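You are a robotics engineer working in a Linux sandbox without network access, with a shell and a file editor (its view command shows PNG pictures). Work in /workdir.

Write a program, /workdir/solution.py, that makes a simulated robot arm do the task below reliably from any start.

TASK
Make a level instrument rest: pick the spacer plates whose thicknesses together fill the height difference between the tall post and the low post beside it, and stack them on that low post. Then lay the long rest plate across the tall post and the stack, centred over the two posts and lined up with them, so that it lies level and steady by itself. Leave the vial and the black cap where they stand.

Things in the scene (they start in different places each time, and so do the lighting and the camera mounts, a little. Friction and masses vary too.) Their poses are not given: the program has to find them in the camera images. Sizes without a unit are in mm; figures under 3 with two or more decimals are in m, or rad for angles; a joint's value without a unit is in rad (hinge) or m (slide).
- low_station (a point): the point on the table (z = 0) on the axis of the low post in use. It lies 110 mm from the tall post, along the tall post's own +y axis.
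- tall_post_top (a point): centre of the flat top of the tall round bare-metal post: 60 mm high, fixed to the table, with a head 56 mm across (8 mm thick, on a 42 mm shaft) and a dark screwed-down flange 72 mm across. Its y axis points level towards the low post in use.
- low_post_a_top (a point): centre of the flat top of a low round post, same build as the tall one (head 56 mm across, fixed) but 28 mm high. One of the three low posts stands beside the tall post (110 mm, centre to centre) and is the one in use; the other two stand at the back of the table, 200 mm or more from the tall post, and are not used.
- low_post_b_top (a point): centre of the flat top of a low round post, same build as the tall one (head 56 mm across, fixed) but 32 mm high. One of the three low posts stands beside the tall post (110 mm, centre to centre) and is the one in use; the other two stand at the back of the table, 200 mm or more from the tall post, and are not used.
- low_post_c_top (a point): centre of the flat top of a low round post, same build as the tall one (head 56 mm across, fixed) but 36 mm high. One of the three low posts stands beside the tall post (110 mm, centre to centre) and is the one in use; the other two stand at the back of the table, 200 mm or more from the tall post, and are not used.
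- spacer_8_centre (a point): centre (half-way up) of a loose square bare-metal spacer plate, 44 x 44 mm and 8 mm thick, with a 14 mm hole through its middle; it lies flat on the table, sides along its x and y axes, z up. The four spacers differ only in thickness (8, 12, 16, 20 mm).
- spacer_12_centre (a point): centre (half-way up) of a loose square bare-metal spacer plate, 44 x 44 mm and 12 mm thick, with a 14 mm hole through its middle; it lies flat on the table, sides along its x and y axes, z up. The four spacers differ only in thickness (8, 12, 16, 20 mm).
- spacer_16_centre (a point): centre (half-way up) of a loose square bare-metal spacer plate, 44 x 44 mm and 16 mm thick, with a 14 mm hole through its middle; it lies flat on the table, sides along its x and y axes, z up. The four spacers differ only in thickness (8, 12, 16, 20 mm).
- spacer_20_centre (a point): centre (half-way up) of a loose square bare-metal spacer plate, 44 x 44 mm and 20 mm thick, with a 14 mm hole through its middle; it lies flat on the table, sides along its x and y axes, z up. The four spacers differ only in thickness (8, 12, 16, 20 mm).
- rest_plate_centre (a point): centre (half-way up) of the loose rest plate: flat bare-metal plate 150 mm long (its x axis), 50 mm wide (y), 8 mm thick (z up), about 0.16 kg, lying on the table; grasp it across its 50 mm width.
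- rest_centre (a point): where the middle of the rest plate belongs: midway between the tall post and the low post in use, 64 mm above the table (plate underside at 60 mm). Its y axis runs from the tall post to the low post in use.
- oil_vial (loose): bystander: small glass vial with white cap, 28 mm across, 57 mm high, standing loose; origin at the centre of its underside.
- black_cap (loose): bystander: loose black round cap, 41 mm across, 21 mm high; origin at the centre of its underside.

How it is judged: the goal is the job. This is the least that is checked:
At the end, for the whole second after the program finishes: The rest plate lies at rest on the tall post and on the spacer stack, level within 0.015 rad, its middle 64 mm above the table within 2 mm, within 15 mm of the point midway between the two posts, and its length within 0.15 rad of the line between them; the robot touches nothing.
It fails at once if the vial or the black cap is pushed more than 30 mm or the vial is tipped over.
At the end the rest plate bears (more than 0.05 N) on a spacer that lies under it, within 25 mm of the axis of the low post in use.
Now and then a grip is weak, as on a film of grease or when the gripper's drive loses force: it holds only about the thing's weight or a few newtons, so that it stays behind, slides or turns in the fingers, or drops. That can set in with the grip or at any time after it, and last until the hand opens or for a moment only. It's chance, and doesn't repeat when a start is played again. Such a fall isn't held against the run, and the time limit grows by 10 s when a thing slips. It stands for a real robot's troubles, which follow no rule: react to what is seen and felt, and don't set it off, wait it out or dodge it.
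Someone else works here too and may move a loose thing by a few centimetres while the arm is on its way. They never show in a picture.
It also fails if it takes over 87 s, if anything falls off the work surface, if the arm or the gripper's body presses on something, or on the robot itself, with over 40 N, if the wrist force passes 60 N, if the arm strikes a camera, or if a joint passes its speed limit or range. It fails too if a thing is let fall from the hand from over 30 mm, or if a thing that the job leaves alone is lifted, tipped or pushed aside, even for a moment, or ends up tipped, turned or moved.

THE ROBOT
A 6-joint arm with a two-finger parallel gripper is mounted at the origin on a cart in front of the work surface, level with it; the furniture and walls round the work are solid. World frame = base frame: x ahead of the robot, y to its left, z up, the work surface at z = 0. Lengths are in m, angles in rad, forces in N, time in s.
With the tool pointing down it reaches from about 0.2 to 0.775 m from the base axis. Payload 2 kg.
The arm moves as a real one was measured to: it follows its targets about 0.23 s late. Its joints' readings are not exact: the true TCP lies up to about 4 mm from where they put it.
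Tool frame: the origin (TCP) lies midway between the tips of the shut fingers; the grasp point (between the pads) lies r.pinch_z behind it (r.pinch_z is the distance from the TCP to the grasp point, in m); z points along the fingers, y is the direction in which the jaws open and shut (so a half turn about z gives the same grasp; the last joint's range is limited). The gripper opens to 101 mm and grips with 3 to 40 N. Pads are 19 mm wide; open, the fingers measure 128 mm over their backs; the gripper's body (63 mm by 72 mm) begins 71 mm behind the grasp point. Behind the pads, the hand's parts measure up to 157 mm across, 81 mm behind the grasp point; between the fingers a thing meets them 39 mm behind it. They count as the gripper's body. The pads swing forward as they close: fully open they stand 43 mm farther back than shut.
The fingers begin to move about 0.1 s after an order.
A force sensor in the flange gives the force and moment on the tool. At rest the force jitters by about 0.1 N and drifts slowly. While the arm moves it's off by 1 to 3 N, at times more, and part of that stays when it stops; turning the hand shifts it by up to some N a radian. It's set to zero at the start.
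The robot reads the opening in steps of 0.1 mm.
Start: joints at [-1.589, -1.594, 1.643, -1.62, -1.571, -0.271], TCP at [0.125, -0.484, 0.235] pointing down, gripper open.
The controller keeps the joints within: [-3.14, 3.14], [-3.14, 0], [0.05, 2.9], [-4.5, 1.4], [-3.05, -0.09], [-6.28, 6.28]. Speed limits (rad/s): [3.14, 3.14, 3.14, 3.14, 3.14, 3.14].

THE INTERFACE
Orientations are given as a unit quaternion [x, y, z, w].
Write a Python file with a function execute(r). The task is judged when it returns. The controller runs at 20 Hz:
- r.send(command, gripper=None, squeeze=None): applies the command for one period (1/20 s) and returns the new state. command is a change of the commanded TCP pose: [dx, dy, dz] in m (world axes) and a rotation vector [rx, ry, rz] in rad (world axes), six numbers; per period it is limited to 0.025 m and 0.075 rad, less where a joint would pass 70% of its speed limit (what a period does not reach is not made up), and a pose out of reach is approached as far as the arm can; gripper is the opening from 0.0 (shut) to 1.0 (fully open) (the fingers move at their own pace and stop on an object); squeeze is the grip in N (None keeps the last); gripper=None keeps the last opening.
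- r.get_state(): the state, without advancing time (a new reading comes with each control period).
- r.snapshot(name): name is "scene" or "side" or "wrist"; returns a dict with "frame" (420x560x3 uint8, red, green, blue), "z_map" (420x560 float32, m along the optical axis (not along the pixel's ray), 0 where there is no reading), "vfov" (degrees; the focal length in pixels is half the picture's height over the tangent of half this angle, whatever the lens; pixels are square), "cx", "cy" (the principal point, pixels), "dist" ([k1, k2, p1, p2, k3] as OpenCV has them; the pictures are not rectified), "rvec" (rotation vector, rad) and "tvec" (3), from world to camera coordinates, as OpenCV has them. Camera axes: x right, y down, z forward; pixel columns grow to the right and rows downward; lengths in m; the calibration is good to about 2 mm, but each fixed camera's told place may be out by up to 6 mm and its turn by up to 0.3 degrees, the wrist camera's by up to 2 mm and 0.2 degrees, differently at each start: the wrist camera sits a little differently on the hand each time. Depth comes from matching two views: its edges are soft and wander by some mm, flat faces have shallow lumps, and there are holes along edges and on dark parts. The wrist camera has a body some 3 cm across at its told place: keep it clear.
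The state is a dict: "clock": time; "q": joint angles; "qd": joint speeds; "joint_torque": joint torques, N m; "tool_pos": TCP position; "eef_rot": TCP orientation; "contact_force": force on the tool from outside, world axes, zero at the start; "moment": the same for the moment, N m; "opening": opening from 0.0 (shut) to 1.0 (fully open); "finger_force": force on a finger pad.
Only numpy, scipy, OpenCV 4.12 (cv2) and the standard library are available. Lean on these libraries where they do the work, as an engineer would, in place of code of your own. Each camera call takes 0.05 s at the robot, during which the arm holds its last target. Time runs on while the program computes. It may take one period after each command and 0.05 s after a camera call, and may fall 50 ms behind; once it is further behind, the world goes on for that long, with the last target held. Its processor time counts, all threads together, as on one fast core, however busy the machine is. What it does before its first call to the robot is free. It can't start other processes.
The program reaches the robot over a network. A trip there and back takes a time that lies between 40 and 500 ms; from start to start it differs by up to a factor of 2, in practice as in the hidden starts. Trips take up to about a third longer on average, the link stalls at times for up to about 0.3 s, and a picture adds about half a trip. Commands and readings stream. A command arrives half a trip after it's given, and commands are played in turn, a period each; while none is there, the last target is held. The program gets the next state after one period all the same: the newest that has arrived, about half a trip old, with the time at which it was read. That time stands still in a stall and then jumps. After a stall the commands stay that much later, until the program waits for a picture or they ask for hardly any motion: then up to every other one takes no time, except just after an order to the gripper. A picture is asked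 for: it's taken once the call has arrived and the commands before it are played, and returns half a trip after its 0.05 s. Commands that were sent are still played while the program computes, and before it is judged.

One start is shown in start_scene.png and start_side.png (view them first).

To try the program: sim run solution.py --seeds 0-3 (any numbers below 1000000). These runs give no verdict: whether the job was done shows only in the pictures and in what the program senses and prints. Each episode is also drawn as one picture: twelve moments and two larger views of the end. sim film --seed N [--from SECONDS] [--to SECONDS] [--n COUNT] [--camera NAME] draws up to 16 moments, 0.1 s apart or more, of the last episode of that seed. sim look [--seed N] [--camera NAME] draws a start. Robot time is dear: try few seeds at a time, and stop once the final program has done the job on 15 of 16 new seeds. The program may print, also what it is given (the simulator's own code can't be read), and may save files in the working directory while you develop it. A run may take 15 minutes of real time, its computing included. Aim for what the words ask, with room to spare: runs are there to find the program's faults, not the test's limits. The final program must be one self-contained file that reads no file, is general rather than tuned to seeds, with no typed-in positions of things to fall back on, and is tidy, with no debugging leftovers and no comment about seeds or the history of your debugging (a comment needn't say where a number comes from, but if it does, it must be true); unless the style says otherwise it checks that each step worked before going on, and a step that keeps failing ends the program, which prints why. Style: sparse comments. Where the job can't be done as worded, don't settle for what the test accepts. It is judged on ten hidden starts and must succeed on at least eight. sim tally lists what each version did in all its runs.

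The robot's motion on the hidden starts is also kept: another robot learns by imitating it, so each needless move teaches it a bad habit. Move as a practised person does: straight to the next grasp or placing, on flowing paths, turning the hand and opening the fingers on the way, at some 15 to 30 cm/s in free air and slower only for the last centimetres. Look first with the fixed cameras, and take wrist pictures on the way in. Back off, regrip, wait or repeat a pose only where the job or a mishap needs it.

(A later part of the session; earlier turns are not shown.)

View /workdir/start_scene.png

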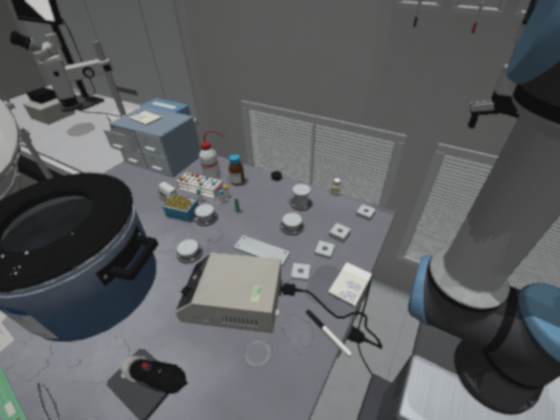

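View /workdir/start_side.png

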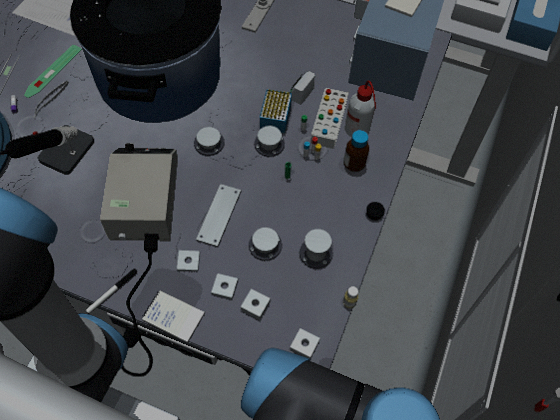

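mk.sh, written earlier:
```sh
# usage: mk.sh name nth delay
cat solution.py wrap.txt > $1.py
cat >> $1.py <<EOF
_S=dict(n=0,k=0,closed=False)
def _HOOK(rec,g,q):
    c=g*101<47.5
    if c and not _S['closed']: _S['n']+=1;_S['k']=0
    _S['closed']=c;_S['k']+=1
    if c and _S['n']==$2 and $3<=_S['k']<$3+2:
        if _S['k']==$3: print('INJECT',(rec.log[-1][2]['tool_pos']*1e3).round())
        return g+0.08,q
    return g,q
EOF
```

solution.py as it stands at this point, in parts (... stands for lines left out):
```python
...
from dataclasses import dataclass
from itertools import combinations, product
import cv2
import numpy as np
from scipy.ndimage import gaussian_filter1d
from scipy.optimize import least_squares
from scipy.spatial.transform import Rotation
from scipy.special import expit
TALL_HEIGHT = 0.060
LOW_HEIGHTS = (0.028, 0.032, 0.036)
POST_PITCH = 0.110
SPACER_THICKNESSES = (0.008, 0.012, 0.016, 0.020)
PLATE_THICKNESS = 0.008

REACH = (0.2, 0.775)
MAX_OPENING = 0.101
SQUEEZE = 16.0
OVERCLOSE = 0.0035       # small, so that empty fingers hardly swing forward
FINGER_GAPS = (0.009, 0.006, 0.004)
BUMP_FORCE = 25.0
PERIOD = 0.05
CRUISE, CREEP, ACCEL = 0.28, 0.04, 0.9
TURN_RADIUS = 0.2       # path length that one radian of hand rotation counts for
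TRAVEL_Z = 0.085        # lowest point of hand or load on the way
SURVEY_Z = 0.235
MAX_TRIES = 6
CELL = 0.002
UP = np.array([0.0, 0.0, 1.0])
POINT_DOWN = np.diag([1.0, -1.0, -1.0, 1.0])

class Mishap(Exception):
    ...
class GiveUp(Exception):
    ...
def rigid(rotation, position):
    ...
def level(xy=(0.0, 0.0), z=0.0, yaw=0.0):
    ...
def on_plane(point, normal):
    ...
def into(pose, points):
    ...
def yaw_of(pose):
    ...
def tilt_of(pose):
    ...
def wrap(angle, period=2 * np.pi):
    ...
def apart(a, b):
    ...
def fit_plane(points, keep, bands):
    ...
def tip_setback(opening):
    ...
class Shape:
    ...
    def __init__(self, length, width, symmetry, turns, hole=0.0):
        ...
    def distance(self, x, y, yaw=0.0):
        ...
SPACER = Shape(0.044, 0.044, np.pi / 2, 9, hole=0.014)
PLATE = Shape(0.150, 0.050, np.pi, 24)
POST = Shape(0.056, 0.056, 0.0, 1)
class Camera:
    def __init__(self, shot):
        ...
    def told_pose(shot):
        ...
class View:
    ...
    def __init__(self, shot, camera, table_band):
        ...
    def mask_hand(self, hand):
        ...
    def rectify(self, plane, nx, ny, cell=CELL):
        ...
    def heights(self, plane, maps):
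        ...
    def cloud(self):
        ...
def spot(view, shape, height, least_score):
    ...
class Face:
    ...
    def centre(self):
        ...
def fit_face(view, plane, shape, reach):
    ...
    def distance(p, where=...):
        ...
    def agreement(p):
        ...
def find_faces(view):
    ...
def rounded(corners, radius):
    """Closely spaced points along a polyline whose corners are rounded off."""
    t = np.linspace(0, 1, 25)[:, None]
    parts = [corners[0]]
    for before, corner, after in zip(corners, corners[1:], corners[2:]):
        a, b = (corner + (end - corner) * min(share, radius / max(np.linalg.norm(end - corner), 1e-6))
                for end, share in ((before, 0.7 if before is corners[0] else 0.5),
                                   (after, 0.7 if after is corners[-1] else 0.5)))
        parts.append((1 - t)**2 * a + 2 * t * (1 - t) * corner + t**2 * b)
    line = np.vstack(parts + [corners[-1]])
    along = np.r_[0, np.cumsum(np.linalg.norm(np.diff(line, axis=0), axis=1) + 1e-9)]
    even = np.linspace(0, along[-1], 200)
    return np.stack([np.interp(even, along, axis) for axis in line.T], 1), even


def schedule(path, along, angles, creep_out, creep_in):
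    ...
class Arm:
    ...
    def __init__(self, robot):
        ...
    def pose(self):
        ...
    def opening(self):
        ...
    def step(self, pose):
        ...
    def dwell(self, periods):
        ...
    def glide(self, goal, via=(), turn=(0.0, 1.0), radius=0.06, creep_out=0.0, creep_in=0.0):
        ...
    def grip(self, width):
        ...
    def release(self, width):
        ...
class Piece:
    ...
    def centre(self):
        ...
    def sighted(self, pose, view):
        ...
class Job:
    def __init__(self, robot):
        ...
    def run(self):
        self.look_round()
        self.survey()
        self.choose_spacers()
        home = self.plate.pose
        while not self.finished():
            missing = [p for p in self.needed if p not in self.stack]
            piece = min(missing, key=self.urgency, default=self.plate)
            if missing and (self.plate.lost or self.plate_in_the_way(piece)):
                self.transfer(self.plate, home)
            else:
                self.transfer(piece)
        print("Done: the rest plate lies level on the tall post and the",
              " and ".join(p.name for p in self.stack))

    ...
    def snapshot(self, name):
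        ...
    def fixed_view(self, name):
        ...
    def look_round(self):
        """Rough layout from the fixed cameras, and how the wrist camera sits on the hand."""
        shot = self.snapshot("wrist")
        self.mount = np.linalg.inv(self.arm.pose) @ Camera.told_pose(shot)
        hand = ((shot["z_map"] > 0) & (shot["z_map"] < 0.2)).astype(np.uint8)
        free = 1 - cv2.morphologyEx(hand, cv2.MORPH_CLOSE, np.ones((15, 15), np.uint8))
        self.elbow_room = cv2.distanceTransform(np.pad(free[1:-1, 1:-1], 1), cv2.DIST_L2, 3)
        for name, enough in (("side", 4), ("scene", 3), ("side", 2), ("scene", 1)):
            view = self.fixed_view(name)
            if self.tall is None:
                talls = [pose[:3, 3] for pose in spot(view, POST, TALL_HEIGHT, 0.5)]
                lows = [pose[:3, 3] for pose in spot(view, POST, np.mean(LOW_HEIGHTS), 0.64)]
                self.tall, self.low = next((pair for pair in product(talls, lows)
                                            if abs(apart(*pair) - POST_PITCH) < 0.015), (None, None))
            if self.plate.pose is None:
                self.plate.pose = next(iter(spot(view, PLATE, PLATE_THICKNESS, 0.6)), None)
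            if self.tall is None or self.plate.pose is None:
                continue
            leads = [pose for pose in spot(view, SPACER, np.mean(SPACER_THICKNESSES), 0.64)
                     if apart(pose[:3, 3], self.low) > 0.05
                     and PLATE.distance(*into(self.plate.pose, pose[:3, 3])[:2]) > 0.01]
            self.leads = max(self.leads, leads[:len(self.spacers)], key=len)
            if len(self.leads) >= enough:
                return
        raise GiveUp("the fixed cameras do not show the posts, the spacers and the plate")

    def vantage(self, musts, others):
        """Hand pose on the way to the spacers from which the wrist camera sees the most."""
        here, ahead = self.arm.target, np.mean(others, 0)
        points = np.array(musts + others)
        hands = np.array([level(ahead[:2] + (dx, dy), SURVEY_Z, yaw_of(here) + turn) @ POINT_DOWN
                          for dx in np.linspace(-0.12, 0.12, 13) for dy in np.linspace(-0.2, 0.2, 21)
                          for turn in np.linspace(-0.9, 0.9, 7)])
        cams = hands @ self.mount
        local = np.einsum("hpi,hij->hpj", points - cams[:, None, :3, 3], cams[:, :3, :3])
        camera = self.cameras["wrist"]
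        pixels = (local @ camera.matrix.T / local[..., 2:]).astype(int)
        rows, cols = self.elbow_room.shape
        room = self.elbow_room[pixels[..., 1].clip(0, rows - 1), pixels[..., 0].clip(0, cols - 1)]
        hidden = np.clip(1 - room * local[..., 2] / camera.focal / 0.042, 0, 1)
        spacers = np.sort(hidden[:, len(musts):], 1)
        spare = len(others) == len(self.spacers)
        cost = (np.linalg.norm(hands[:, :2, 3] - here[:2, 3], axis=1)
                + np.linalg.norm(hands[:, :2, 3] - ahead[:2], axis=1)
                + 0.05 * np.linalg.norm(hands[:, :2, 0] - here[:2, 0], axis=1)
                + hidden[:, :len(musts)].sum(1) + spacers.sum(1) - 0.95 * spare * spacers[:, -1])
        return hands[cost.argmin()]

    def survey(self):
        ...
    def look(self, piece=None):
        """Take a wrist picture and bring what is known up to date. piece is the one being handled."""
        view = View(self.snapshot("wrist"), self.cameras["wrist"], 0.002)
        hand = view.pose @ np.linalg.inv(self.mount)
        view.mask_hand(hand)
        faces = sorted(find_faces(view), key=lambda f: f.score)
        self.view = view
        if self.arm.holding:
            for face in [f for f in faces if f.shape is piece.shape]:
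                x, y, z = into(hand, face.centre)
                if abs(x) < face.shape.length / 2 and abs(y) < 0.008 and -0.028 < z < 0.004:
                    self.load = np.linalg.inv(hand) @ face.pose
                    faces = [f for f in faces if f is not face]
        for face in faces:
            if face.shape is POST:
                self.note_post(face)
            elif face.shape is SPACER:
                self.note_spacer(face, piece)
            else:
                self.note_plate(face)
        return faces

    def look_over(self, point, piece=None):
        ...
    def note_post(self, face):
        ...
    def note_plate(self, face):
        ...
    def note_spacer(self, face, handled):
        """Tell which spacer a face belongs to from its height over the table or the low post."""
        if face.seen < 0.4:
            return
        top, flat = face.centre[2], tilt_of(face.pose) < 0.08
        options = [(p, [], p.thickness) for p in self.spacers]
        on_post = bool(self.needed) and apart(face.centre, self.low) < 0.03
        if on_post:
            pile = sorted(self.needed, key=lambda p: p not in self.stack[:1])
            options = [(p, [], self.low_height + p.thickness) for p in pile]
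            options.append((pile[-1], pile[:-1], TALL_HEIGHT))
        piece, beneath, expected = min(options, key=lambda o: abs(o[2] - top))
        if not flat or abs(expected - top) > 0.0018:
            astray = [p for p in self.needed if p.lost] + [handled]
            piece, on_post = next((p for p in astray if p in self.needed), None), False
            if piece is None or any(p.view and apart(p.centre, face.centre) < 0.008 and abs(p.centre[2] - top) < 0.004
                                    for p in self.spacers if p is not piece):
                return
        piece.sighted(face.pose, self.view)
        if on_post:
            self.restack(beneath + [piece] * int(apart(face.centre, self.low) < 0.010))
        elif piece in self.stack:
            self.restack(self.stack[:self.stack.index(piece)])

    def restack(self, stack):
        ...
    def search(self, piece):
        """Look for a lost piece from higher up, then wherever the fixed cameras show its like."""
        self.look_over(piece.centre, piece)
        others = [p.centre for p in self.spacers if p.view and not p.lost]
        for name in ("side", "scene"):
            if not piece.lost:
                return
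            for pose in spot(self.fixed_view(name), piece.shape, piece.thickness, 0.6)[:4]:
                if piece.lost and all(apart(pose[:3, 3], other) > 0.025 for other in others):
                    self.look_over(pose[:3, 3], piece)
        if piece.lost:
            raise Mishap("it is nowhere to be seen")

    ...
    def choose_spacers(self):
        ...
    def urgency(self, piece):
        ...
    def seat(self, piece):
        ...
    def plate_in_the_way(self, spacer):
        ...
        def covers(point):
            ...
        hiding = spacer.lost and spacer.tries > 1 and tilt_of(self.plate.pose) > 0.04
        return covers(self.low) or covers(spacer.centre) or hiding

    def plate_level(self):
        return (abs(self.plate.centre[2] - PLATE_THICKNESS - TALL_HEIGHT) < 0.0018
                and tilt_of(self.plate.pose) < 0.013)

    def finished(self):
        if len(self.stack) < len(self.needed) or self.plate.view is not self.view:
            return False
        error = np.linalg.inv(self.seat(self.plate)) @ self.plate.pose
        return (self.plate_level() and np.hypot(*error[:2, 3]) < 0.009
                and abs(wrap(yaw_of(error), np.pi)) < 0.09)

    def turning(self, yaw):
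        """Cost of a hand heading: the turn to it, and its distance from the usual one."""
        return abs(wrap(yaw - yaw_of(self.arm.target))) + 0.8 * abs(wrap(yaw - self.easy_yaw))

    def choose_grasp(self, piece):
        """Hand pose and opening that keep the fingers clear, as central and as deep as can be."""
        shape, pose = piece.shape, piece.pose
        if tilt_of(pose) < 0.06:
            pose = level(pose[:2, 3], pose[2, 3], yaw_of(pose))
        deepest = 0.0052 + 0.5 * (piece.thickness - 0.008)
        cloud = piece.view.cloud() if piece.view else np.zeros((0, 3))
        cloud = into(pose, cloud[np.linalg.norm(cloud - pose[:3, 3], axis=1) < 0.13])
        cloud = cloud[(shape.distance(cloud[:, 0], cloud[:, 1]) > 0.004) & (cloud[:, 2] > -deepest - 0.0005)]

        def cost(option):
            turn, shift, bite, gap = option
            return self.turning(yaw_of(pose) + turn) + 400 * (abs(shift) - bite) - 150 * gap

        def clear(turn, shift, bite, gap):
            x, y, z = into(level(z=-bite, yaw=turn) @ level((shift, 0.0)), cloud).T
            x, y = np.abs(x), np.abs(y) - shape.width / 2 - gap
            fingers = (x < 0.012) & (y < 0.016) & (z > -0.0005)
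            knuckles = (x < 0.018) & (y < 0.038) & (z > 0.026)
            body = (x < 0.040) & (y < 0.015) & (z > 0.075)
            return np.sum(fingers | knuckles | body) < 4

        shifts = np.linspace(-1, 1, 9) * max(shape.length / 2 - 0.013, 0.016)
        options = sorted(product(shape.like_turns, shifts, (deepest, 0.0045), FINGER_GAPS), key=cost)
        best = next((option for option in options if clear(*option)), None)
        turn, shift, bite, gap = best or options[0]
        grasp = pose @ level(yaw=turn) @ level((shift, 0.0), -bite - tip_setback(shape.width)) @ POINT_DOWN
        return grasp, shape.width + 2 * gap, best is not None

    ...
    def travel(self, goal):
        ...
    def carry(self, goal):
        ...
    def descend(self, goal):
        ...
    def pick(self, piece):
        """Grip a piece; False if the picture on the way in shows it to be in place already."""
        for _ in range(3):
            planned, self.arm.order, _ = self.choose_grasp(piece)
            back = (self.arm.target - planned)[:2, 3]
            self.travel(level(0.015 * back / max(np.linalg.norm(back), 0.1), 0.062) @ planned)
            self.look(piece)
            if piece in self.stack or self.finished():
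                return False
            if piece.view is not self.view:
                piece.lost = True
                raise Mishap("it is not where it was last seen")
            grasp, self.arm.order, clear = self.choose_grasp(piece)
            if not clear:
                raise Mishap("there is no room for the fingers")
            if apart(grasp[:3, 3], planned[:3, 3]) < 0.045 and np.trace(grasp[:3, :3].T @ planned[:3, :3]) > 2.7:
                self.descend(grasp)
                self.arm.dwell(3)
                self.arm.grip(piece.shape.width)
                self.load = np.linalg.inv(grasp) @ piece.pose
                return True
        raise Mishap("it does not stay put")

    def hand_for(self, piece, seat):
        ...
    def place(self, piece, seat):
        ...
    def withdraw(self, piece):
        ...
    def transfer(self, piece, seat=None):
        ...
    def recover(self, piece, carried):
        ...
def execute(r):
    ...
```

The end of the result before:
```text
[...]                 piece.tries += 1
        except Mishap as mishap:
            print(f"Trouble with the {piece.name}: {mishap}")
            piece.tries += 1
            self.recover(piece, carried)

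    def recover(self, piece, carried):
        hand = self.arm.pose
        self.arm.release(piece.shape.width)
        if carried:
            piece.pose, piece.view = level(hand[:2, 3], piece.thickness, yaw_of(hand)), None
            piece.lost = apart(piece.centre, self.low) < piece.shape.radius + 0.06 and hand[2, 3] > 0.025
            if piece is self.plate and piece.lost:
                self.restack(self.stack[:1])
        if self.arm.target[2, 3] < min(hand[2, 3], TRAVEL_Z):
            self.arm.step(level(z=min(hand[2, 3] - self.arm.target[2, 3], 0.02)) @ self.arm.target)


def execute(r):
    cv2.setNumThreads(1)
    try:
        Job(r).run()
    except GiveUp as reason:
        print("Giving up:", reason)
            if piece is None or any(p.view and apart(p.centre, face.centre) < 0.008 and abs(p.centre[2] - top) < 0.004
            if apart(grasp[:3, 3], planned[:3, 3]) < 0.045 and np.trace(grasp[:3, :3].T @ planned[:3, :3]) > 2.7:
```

```bash
cd /workdir; python3 - <<'E'
s=open('solution.py').read()
def rep(a,b):
    global s
    assert s.count(a)==1,a
    s=s.replace(a,b)
rep("""            if piece is None or any(p.view and apart(p.centre, face.centre) < 0.008 and abs(p.centre[2] - top) < 0.004
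                                    for p in self.spacers if p is not piece):
                return
""","""            if piece is None or any(np.linalg.norm(p.centre - face.centre) < 0.007
                                    for p in self.spacers if p.view and p is not piece):
                return
""")
rep("""            if apart(grasp[:3, 3], planned[:3, 3]) < 0.045 and np.trace(grasp[:3, :3].T @ planned[:3, :3]) > 2.7:
""","""            turn = Rotation.from_matrix(grasp[:3, :3].T @ planned[:3, :3]).magnitude()
            if apart(grasp[:3, 3], planned[:3, 3]) < 0.045 and turn < 0.5:
""")
rep("""                self.note_plate(face)
        return faces
""","""                self.note_plate(face)
""")
rep("""            for pose in spot(self.fixed_view(name), piece.shape, piece.thickness, 0.6)[:4]:
                if piece.lost and all(apart(pose[:3, 3], other) > 0.025 for other in others):
                    self.look_over(pose[:3, 3], piece)
""","""            for pose in spot(self.fixed_view(name), piece.shape, piece.thickness, 0.6)[:4]:
                lead = pose[:3, 3]
                if piece.lost and apart(lead, piece.centre) < 0.25 and all(
                        apart(lead, other) > 0.025 for other in others):
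                    self.look_over(lead, piece)
""")
rep("""            if self.plate.pose is None:
                self.plate.pose = next(iter(spot(view, PLATE, PLATE_THICKNESS, 0.6)), None)
            if self.tall is None or self.plate.pose is None:
                continue
""","""            if self.tall is not None and self.plate.pose is None:
                self.plate.pose = next((pose for pose in spot(view, PLATE, PLATE_THICKNESS, 0.6)
                                        if apart(pose[:3, 3], self.low) < 0.4), None)
            if self.plate.pose is None:
                continue
""")
rep("""        a, b = (corner + (end - corner) * min(share, radius / max(np.linalg.norm(end - corner), 1e-6))
                for end, share in ((before, 0.7 if before is corners[0] else 0.5),
                                   (after, 0.7 if after is corners[-1] else 0.5)))
        parts.append((1 - t)**2 * a + 2 * t * (1 - t) * corner + t**2 * b)
""","""        parts.append(corner + (1 - t)**2 * leg(corner, before) + t**2 * leg(corner, after))
""")
rep("""    t = np.linspace(0, 1, 25)[:, None]
""","""    def leg(corner, end):
        share = 0.7 if end is corners[0] or end is corners[-1] else 0.5
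        return (end - corner) * min(share, radius / max(np.linalg.norm(end - corner), 1e-6))

    t = np.linspace(0, 1, 25)[:, None]
""")
rep("""        print("Done: the rest plate lies level on the tall post and the",
              " and ".join(p.name for p in self.stack))
""","""        offset, skew = self.plate_error()
        print(f"Done: plate middle {(self.plate.centre[2] - PLATE_THICKNESS / 2) * 1000:.1f} mm high, "
              f"{offset * 1000:.1f} mm off centre, skew {skew:.3f}, tilt {tilt_of(self.plate.pose):.3f} rad")
""")
a=s.index("    def finished(");b=s.index("    def turning(")
s=s[:a]+'''    def plate_error(self):
        error = np.linalg.inv(self.seat(self.plate)) @ self.plate.pose
        return np.hypot(*error[:2, 3]), abs(wrap(yaw_of(error), np.pi))

    def finished(self):
        if len(self.stack) < len(self.needed) or self.plate.view is not self.view:
            return False
        offset, skew = self.plate_error()
        return self.plate_level() and offset < 0.009 and skew < 0.09

'''+s[b:]
rep("OVERCLOSE = 0.0035       #","OVERCLOSE = 0.0035      #")
rep("TRAVEL_Z = 0.085        # lowest point of hand or load on the way","TRAVEL_Z = 0.085        # TCP height that clears the posts")
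s=s.replace("elbow_room","free_pixels")
open('solution.py','w').write(s)
w=open('wrap.txt').read()
w=w.replace("def _l(self,piece=None):\n    F=_look(self,piece)\n","_ff=find_faces;_F=[]\ndef find_faces(v):\n    _F[:]=_ff(v);return list(_F)\ndef _l(self,piece=None):\n    _look(self,piece);F=_F\n")
open('wrap.txt','w').write(w)
E
awk 'length>110' solution.py; sim run solution.py --seeds 100-107 2>&1 | cut -c1-250
```

```text
seed 100: ran (24.68 s, 0.33 s of it while the program computed)
  peaks (forces smoothed over 0.04 s; joint_speed as a share of its limit): {'wrist_N': 12.9, 'joint_speed': 0.42}
  printed:
    Low post 36 mm: stacking the 8 mm spacer and 16 mm spacer
    Done: plate middle 64.4 mm high, 0.7 mm off centre, skew 0.004, tilt 0.001 rad
seed 101: ran (24.5 s, 0.28 s of it while the program computed)
  peaks (forces smoothed over 0.04 s; joint_speed as a share of its limit): {'wrist_N': 15.82, 'joint_speed': 0.36}
  printed:
    Low post 36 mm: stacking the 8 mm spacer and 16 mm spacer
    Done: plate middle 64.3 mm high, 0.7 mm off centre, skew 0.004, tilt 0.000 rad
seed 102: ran (22.63 s, 0.33 s of it while the program computed)
  peaks (forces smoothed over 0.04 s; joint_speed as a share of its limit): {'wrist_N': 20.24, 'joint_speed': 0.35}; upsets: ['rest_plate was moved 26 mm at 6.3 s']
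  printed:
    Low post 32 mm: stacking the 12 mm spacer and 16 mm spacer
    Done: plate middle 64.3 mm high, 0.4 mm off centre, skew 0.006, tilt 0.002 rad
seed 103: ran (22.22 s, 0.32 s of it while the program computed)
  peaks (forces smoothed over 0.04 s; joint_speed as a share of its limit): {'wrist_N': 13.73, 'joint_speed': 0.34}; upsets: ['rest_plate was moved 18 mm at 3.6 s']
  printed:
    Low post 36 mm: stacking the 8 mm spacer and 16 mm spacer
    Done: plate middle 63.8 mm high, 1.1 mm off centre, skew 0.006, tilt 0.003 rad
seed 104: ran (30.37 s, 0.34 s of it while the program computed)
  peaks (forces smoothed over 0.04 s; joint_speed as a share of its limit): {'wrist_N': 16.57, 'joint_speed': 0.39}
  printed:
    Low post 28 mm: stacking the 12 mm spacer and 20 mm spacer
    Trouble with the rest plate: it slipped out of the fingers
    Trouble with the rest plate: it slipped out of the fingers
    Done: plate middle 64.0 mm high, 0.9 mm off centre, skew 0.012, tilt 0.005 rad
seed 105: ran (24.95 s, 0.33 s of it while the program computed)
  peaks (forces smoothed over 0.04 s; joint_speed as a share of its limit): {'wrist_N': 27.36, 'joint_speed': 0.46}; upsets: ['rest_plate was moved 29 mm at 7.4 s']
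  printed:
    Low post 32 mm: stacking the 12 mm spacer and 16 mm spacer
    Done: plate middle 64.2 mm high, 1.1 mm off centre, skew 0.004, tilt 0.002 rad
seed 106: ran (25.36 s, 0.33 s of it while the program computed)
  peaks (forces smoothed over 0.04 s; joint_speed as a share of its limit): {'wrist_N': 20.64, 'joint_speed': 0.44}
  printed:
    Low post 28 mm: stacking the 12 mm spacer and 20 mm spacer
    Done: plate middle 64.0 mm high, 0.8 mm off centre, skew 0.002, tilt 0.002 rad
seed 107: ran (22.97 s, 0.36 s of it while the program computed)
  peaks (forces smoothed over 0.04 s; joint_speed as a share of its limit): {'wrist_N': 14.92, 'joint_speed': 0.44}
  printed:
    Low post 28 mm: stacking the 12 mm spacer and 20 mm spacer
    Done: plate middle 64.2 mm high, 1.2 mm off centre, skew 0.002, tilt 0.002 rad
seed 100 drawn, picture: /workdir/pics/film_45_100.png
seed 101 drawn, picture: /workdir/pics/film_45_101.png
seed 102 drawn, picture: /workdir/pics/film_45_102.png
seed 103 drawn, picture: /workdir/pics/film_45_103.png
seed 104 drawn, picture: /workdir/pics/film_45_104.png
seed 105 drawn, picture: /workdir/pics/film_45_105.png
seed 106 drawn, picture: /workdir/pics/film_45_106.png
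seed 107 drawn, picture: /workdir/pics/film_45_107.png
8 run
```

```bash
cd /workdir; sim film --seed 104 --from 17 --to 24.5 --n 16 --camera wrist; cat solution.py wrap.txt > dev.py; sim run dev.py --seeds 104,105 | cut -c1-150 | grep -v "look [0-9N].*floor [-0-9.]*  "
```

```text
picture: /workdir/pics/part_0_104.png
seed 104: ran (24.6 s, 0.33 s of it while the program computed)
  peaks (forces smoothed over 0.04 s; joint_speed as a share of its limit): {'wrist_N': 16.47, 'joint_speed': 0.43}
  printed:
    Low post 28 mm: stacking the 12 mm spacer and 20 mm spacer
    5.9 grip 43.7 14.0 [-2.9  2.9  8.9] z 4.6
    8.2 look 20 mm spacer floor 0.9 LOAD [  0.   -0.9 -16. ] tilt 0.003 S(635,-187,70.2 y76 t0.005 s0.60)
    12.7 grip 43.5 13.4 [-4.8  1.4 11.2] z 0.5
    14.7 look 12 mm spacer floor 1.0 LOAD [ -0.5  -1.  -12.2] tilt 0.004 S(633,-179,78.2 y77 t0.003 s0.63)
    17.9 look rest plate floor 1.1  P(595,-58,8.3 y-1 t0.000 s0.92)
    19.3 grip 49.4 13.8 [-5.1  0.8  7.5] z -3.6
    21.8 look rest plate floor 1.0 LOAD [ -0.1  -0.8 -11.7] tilt 0.002 P(626,-234,78.9 y75 t0.004 s0.47)
    23.2 look rest plate floor 1.3  S(445,-134,16.4 y2 t0.023 s0.49) S(437,-217,8.5 y78 t0.016 s0.48) P(626,-238,68.0 y77 t0.002 s0.98)
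    Done: plate middle 64.0 mm high, 0.8 mm off centre, skew 0.002, tilt 0.002 rad
    /workdir/logs/5639538267.pkl
seed 105: ran (25.0 s, 0.38 s of it while the program computed)
  peaks (forces smoothed over 0.04 s; joint_speed as a share of its limit): {'wrist_N': 27.26, 'joint_speed': 0.45}; upsets: ['rest_plate was moved 29
  printed:
    Low post 32 mm: stacking the 12 mm spacer and 16 mm spacer
    5.9 grip 43.5 13.8 [-1.1  3.2  7.7] z 1.4
    8.1 look 16 mm spacer floor 0.1 LOAD [  0.4   1.4 -14.3] tilt 0.004 S(439,-38,12.1 y14 t0.006 s0.47) S(597,-167,69.2 y2 t0.003 s0.63)
    12.5 grip 43.5 13.8 [-6.4  2.7 17.8] z -0.5
    14.6 look 12 mm spacer floor 0.2 LOAD [ -0.2   1.2 -12.1] tilt 0.004 S(429,-127,8.1 y5 t0.019 s0.56) S(594,-158,79.0 y1 t0.003 s0.64)
    17.8 look rest plate floor 0.1  S(603,-161,60.3 y1 t0.005 s0.67) P(627,-31,8.2 y4 t0.001 s0.69)
    19.4 grip 49.4 14.5 [-0.6 -4.5  6.2] z -4.5
    21.9 look rest plate floor 0.2 LOAD [ -1.1   1.4 -12. ] tilt 0.001 S(429,-127,8.2 y6 t0.014 s0.57) P(601,-212,82.4 y87 t0.001 s0.46)
    23.5 look rest plate floor 0.2  S(429,-127,8.3 y5 t0.009 s0.89) S(434,-214,20.2 y-5 t0.011 s0.68) P(602,-219,68.2 y90 t0.002 s0.99)
    Done: plate middle 64.2 mm high, 1.1 mm off centre, skew 0.004, tilt 0.002 rad
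    /workdir/logs/5646585346.pkl
seed 104 drawn, picture: /workdir/pics/film_47_104.png
seed 105 drawn, picture: /workdir/pics/film_47_105.png
2 run
```

View /workdir/pics/part_0_104.png

```bash
cd /workdir; python3 - <<'E'
import pickle,numpy as np
log,p=pickle.load(open('logs/5646585346.pkl','rb'))
for c,g,s in log:
    if np.linalg.norm(s['contact_force'])>10 : print('%.2f'%s['clock'],(s['tool_pos']*1e3).round(1),s['contact_force'].round(1),round(s['opening']*101,1),round(s['finger_force'],1))
E
```

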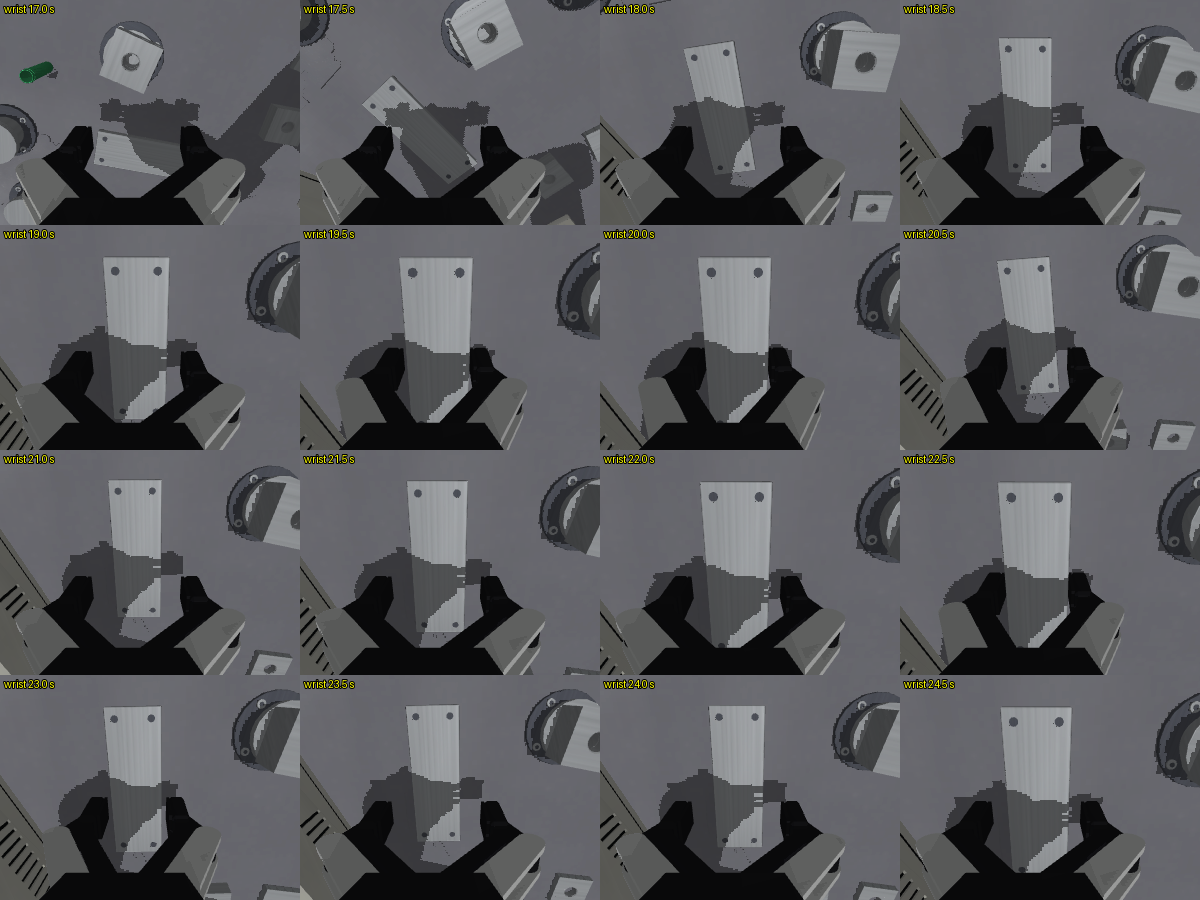

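```text
5.97 [ 397.4 -323.2    1.9] [-2.2  3.7  9.9] 43.5 14.0
6.02 [ 397.4 -323.2    1.9] [-2.5  4.3 10.3] 43.5 14.1
6.08 [ 397.4 -323.2    1.9] [-2.6  4.4 10.9] 43.5 14.1
6.11 [ 397.4 -323.2    1.9] [-2.7  4.1 11.1] 43.5 14.1
6.17 [ 397.4 -323.2    1.9] [-2.8  4.4 11.5] 43.5 14.1
12.53 [ 4.374e+02 -3.670e+01  4.000e-01] [-6.4  2.7 17.8] 43.5 13.8
12.57 [ 4.374e+02 -3.670e+01  4.000e-01] [-8.1  2.8 21.1] 43.5 14.1
12.63 [ 4.374e+02 -3.670e+01  4.000e-01] [-10.    3.7  24.5] 43.5 14.4
12.68 [ 4.374e+02 -3.670e+01  3.000e-01] [-9.   3.2 23.2] 43.5 14.4
12.73 [ 4.374e+02 -3.670e+01  3.000e-01] [-9.6  3.8 25.1] 43.5 14.5
12.78 [ 4.374e+02 -3.670e+01  2.000e-01] [-8.6  2.5 19.2] 43.5 13.9
12.82 [ 4.374e+02 -3.670e+01  2.000e-01] [-9.3  3.  23.9] 43.5 14.5
12.87 [ 4.374e+02 -3.680e+01  2.000e-01] [-9.2  3.2 23.9] 43.5 14.5
12.93 [ 4.374e+02 -3.680e+01  2.000e-01] [-9.7  3.1 24.5] 43.5 14.6
12.98 [ 4.374e+02 -3.670e+01  2.000e-01] [-8.4  2.8 21.5] 43.5 14.3
```

```bash
cd /workdir; cat > t4.py <<'E'
import pickle,glob
from solution import *
np.set_printoptions(precision=2,suppress=True,linewidth=200)
ref=None;out=[]
for f in sorted(glob.glob('logs/*.pkl')):
    log,pics=pickle.load(open(f,'rb'));w=pics[0][1];cam=Camera(w);st=log[0][2]
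    mount=np.linalg.inv(rigid(Rotation.from_quat(st['eef_rot']).as_matrix(),st['tool_pos']))@Camera.told_pose(w)
    z=w['z_map'];T=cv2.transform(cam.rays*z[...,None],mount[:3])*1e3
    P=[np.median(T[v:v+12,u:u+30][z[v:v+12,u:u+30]>0],0) for u,v in((50,300),(420,300),(30,405),(420,405))]
    P=np.array(P)
    m=(z>0)&(z<.2); 
    sep=np.median([np.flatnonzero(m[v,250:])[0]+250-np.flatnonzero(m[v,:250])[-1] for v in range(292,325)])
    print(f,P[:2,2].mean().round(2),P[2:,2].mean().round(2),P[:,0].mean().round(2),sep)
E
python3 t4.py
```

```text
logs/4446236928.pkl -57.8 -99.34 6.74 310.0
logs/4447766225.pkl -58.16 -99.78 7.14 312.0
logs/4562812735.pkl -57.8 -99.34 6.74 310.0
logs/4564642457.pkl -59.1 -100.6 7.84 311.0
logs/4565753188.pkl -59.79 -100.98 8.25 306.0
logs/4566435210.pkl -57.52 -99.25 6.64 310.0
logs/4596200842.pkl -59.34 -100.51 7.87 312.0
logs/4596288192.pkl -60.65 -101.38 8.77 310.0
logs/4890194895.pkl -58.1 -99.65 7.03 308.0
logs/4890633516.pkl -59.1 -100.65 7.9 312.0
logs/4893464939.pkl -59.58 -100.6 7.94 312.0
logs/4894978838.pkl -59.53 -100.39 7.89 314.0
logs/4963666134.pkl -58.31 -99.14 6.73 306.0
logs/5003400904.pkl -60.74 -102.05 9.17 313.0
logs/5047745359.pkl -59.51 -100.57 7.96 311.0
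logs/5102277013.pkl -57.93 -99.52 7.04 312.0
logs/5208115628.pkl -59.51 -100.57 7.96 311.0
logs/5266734816.pkl -60.08 -101.15 8.23 314.0
logs/5300259361.pkl -60.74 -102.05 9.17 313.0
logs/5334826229.pkl -58.31 -99.14 6.73 306.0
logs/5639538267.pkl -58.49 -99.9 7.43 309.0
logs/5646585346.pkl -60.49 -100.94 8.4 312.0
```

```bash
cd /workdir; sed -i 's/deepest = 0.0052 + 0.5 \*/deepest = 0.0059 + 0.45 */; s/self.arm.dwell(3)/self.arm.dwell(4)/; s/^BUMP_FORCE = 25.0/BUMP_FORCE = 32.0/' solution.py; grep -n "deepest =\|dwell(\|^BUMP" solution.py; sim run solution.py --seeds 200-207 2>&1 | cut -c1-250 | grep -v "printed\|drawn"
```

```text
27:BUMP_FORCE = 32.0
381:    def dwell(self, periods):
404:            self.dwell(1)
685:        deepest = 0.0059 + 0.45 * (piece.thickness - 0.008)
760:                self.arm.dwell(4)
781:        self.arm.dwell(4)
783:        self.arm.dwell(2)
seed 200: ran (23.37 s, 0.38 s of it while the program computed)
  peaks (forces smoothed over 0.04 s; joint_speed as a share of its limit): {'wrist_N': 10.63, 'joint_speed': 0.44}
    Low post 36 mm: stacking the 8 mm spacer and 16 mm spacer
    Done: plate middle 64.3 mm high, 0.8 mm off centre, skew 0.004, tilt 0.002 rad
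seed 201: ran (24.17 s, 0.36 s of it while the program computed)
  peaks (forces smoothed over 0.04 s; joint_speed as a share of its limit): {'wrist_N': 9.89, 'joint_speed': 0.36}
    Low post 36 mm: stacking the 8 mm spacer and 16 mm spacer
    Done: plate middle 64.2 mm high, 0.7 mm off centre, skew 0.001, tilt 0.002 rad
seed 202: ran (22.11 s, 0.29 s of it while the program computed)
  peaks (forces smoothed over 0.04 s; joint_speed as a share of its limit): {'wrist_N': 8.99, 'joint_speed': 0.35}
    Low post 32 mm: stacking the 12 mm spacer and 16 mm spacer
    Done: plate middle 63.8 mm high, 1.1 mm off centre, skew 0.004, tilt 0.002 rad
seed 203: ran (24.05 s, 0.33 s of it while the program computed)
  peaks (forces smoothed over 0.04 s; joint_speed as a share of its limit): {'wrist_N': 9.56, 'joint_speed': 0.36}; upsets: ['rest_plate was moved 23 mm at 6.9 s']
    Low post 32 mm: stacking the 8 mm spacer and 20 mm spacer
    Done: plate middle 64.1 mm high, 1.2 mm off centre, skew 0.006, tilt 0.002 rad
seed 204: ran (24.72 s, 0.28 s of it while the program computed)
  peaks (forces smoothed over 0.04 s; joint_speed as a share of its limit): {'wrist_N': 9.35, 'joint_speed': 0.43}
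    Low post 28 mm: stacking the 12 mm spacer and 20 mm spacer
    Done: plate middle 64.5 mm high, 0.5 mm off centre, skew 0.002, tilt 0.001 rad
seed 205: ran (22.47 s, 0.21 s of it while the program computed)
  peaks (forces smoothed over 0.04 s; joint_speed as a share of its limit): {'wrist_N': 10.31, 'joint_speed': 0.42}; upsets: ['rest_plate was moved 21 mm at 6.8 s']
    Low post 28 mm: stacking the 12 mm spacer and 20 mm spacer
    Done: plate middle 64.5 mm high, 0.5 mm off centre, skew 0.000, tilt 0.002 rad
seed 206: ran (23.09 s, 0.33 s of it while the program computed)
  peaks (forces smoothed over 0.04 s; joint_speed as a share of its limit): {'wrist_N': 11.57, 'joint_speed': 0.36}; upsets: ['rest_plate was moved 22 mm at 6.8 s']
    Low post 32 mm: stacking the 12 mm spacer and 16 mm spacer
    Done: plate middle 64.4 mm high, 0.6 mm off centre, skew 0.005, tilt 0.002 rad
seed 207: ran (22.74 s, 0.32 s of it while the program computed)
  peaks (forces smoothed over 0.04 s; joint_speed as a share of its limit): {'wrist_N': 14.15, 'joint_speed': 0.44}; upsets: ['rest_plate was moved 16 mm at 6.7 s']
    Low post 36 mm: stacking the 8 mm spacer and 16 mm spacer
    Done: plate middle 64.4 mm high, 0.7 mm off centre, skew 0.002, tilt 0.004 rad
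8 run
```

```bash
cd /workdir; sim run solution.py --seeds 208-215 2>&1 | cut -c1-250 | grep -v "printed\|drawn"; python3 - <<'E'
import glob,cv2,numpy as np
ims=[]
for s in range(200,216):
    f=sorted(glob.glob('/workdir/pics/film_*_%d.png'%s))[-1];im=cv2.imread(f)[675:]
    a=cv2.resize(im[:,120:480],(200,250));b=cv2.resize(im[100:400,790:1080],(240,250))
    ims.append(cv2.putText(np.hstack([a,b]),str(s),(4,240),0,.6,(0,255,255),2))
cv2.imwrite('/workdir/pics/ends.png',np.vstack([np.hstack(ims[i:i+4]) for i in range(0,16,4)]))
E
sim tally | tail -20
```

View /workdir/pics/ends.png

```text
seed 208: ran (24.23 s, 0.27 s of it while the program computed)
  peaks (forces smoothed over 0.04 s; joint_speed as a share of its limit): {'wrist_N': 18.8, 'joint_speed': 0.37}
    Low post 32 mm: stacking the 12 mm spacer and 16 mm spacer
    Done: plate middle 64.4 mm high, 0.6 mm off centre, skew 0.003, tilt 0.001 rad
seed 209: ran (23.29 s, 0.27 s of it while the program computed)
  peaks (forces smoothed over 0.04 s; joint_speed as a share of its limit): {'wrist_N': 11.83, 'joint_speed': 0.43}
    Low post 28 mm: stacking the 12 mm spacer and 20 mm spacer
    Done: plate middle 64.3 mm high, 1.1 mm off centre, skew 0.005, tilt 0.001 rad
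seed 210: ran (22.97 s, 0.27 s of it while the program computed)
  peaks (forces smoothed over 0.04 s; joint_speed as a share of its limit): {'wrist_N': 11.24, 'joint_speed': 0.38}; upsets: ['rest_plate was moved 23 mm at 3.8 s']
    Low post 32 mm: stacking the 12 mm spacer and 16 mm spacer
    Done: plate middle 64.2 mm high, 0.5 mm off centre, skew 0.001, tilt 0.002 rad
seed 211: ran (23.42 s, 0.27 s of it while the program computed)
  peaks (forces smoothed over 0.04 s; joint_speed as a share of its limit): {'wrist_N': 10.23, 'joint_speed': 0.45}; upsets: ['rest_plate was moved 22 mm at 4.7 s']
    Low post 32 mm: stacking the 12 mm spacer and 16 mm spacer
    Done: plate middle 64.2 mm high, 0.4 mm off centre, skew 0.008, tilt 0.001 rad
seed 212: ran (23.72 s, 0.33 s of it while the program computed)
  peaks (forces smoothed over 0.04 s; joint_speed as a share of its limit): {'wrist_N': 10.21, 'joint_speed': 0.33}
    Low post 28 mm: stacking the 12 mm spacer and 20 mm spacer
    Done: plate middle 64.2 mm high, 0.9 mm off centre, skew 0.004, tilt 0.001 rad
seed 213: ran (23.64 s, 0.28 s of it while the program computed)
  peaks (forces smoothed over 0.04 s; joint_speed as a share of its limit): {'wrist_N': 10.29, 'joint_speed': 0.43}
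    Low post 28 mm: stacking the 12 mm spacer and 20 mm spacer
    Done: plate middle 64.6 mm high, 0.8 mm off centre, skew 0.003, tilt 0.004 rad
seed 214: ran (22.12 s, 0.44 s of it while the program computed)
  peaks (forces smoothed over 0.04 s; joint_speed as a share of its limit): {'wrist_N': 10.89, 'joint_speed': 0.37}; upsets: ['rest_plate was moved 24 mm at 6.8 s']
    Low post 32 mm: stacking the 12 mm spacer and 16 mm spacer
    Done: plate middle 64.0 mm high, 0.8 mm off centre, skew 0.003, tilt 0.001 rad
seed 215: ran (23.72 s, 0.34 s of it while the program computed)
  peaks (forces smoothed over 0.04 s; joint_speed as a share of its limit): {'wrist_N': 9.73, 'joint_speed': 0.33}; upsets: ['rest_plate was moved 25 mm at 4.0 s']
    Low post 28 mm: stacking the 12 mm spacer and 20 mm spacer
    Done: plate middle 64.7 mm high, 0.4 mm off centre, skew 0.003, tilt 0.002 rad
8 run
versions 1-5: 25 runs
version 6, dev.py: 4 runs, on seeds 7-10; peak wrist force 15 N, highest fall 0 mm, largest shift of a thing to be left alone 0 mm
version 7, da.py: 1 runs, on seeds 11; peak wrist force 13 N, highest fall 58 mm, largest shift of a thing to be left alone 0 mm
version 8, db.py: 1 runs, on seeds 12; peak wrist force 14 N, highest fall 25 mm, largest shift of a thing to be left alone 0 mm
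version 9, dc.py: 1 runs, on seeds 13; peak wrist force 14 N, highest fall 35 mm, largest shift of a thing to be left alone 0 mm
version 10, dd.py: 1 runs, on seeds 14; peak wrist force 15 N, highest fall 12 mm, largest shift of a thing to be left alone 0 mm
version 11, da.py: 1 runs, on seeds 13; peak wrist force 14 N, highest fall 36 mm, largest shift of a thing to be left alone 0 mm
version 12, db.py: 1 runs, on seeds 15; peak wrist force 14 N, highest fall 18 mm, largest shift of a thing to be left alone 0 mm
version 13, dc.py: 1 runs, on seeds 12; peak wrist force 14 N, highest fall 8 mm, largest shift of a thing to be left alone 0 mm
version 14, dd.py: 1 runs, on seeds 11; peak wrist force 13 N, highest fall 13 mm, largest shift of a thing to be left alone 0 mm
version 15, solution.py: 8 runs, on seeds 100-107; peak wrist force 27 N, highest fall 0 mm, largest shift of a thing to be left alone 0 mm
version 16, dev.py: 2 runs, on seeds 104-105; peak wrist force 27 N, highest fall 0 mm, largest shift of a thing to be left alone 0 mm
version 17, solution.py as it stands: 16 runs, on seeds 200-215; peak wrist force 19 N, highest fall 0 mm, largest shift of a thing to be left alone 0 mm
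```

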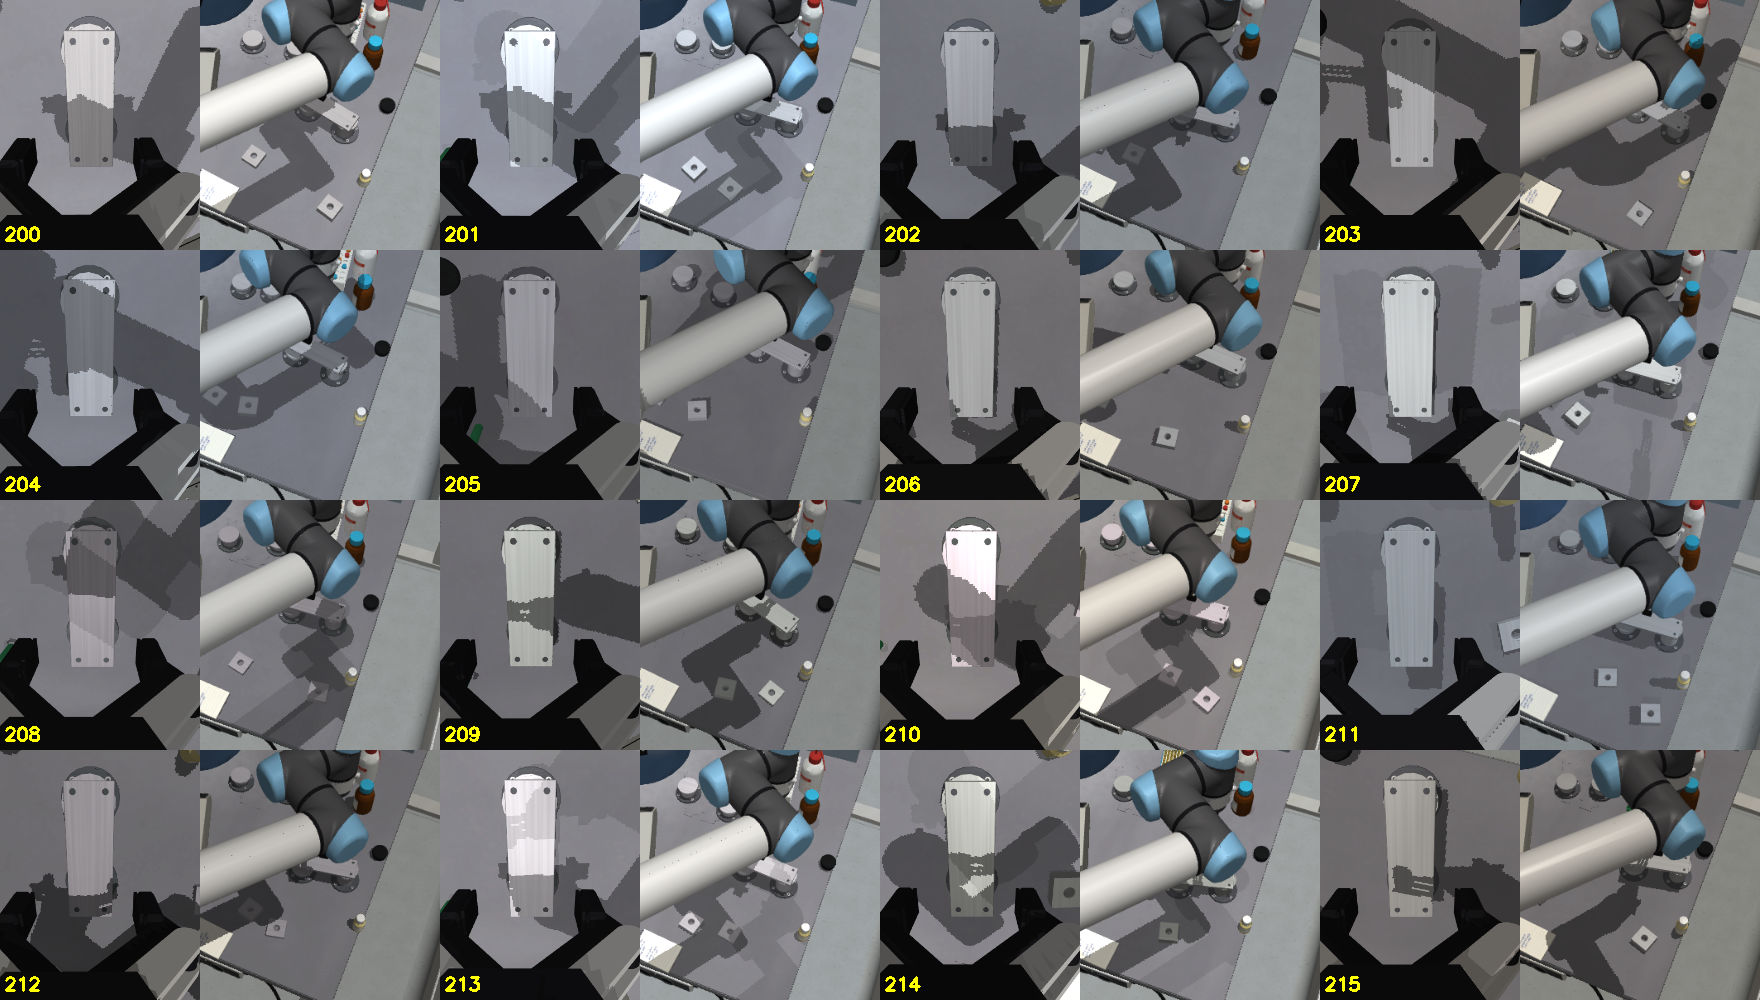

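```bash
cd /workdir; rm -rf data logs __pycache__ grab.py ex1.py vis.py v[2-5].py t[1-4].py lg.py pv.py plot.py dev.py d[a-d].py [a-d].txt wrap.txt mk.sh; ls; grep -n "import\|open(\|seed" solution.py
```

```text
pics
solution.py
start_scene.png
start_side.png
6:from dataclasses import dataclass
7:from itertools import combinations, product
9:import cv2
10:import numpy as np
11:from scipy.ndimage import gaussian_filter1d
12:from scipy.optimize import least_squares
13:from scipy.spatial.transform import Rotation
14:from scipy.special import expit
```

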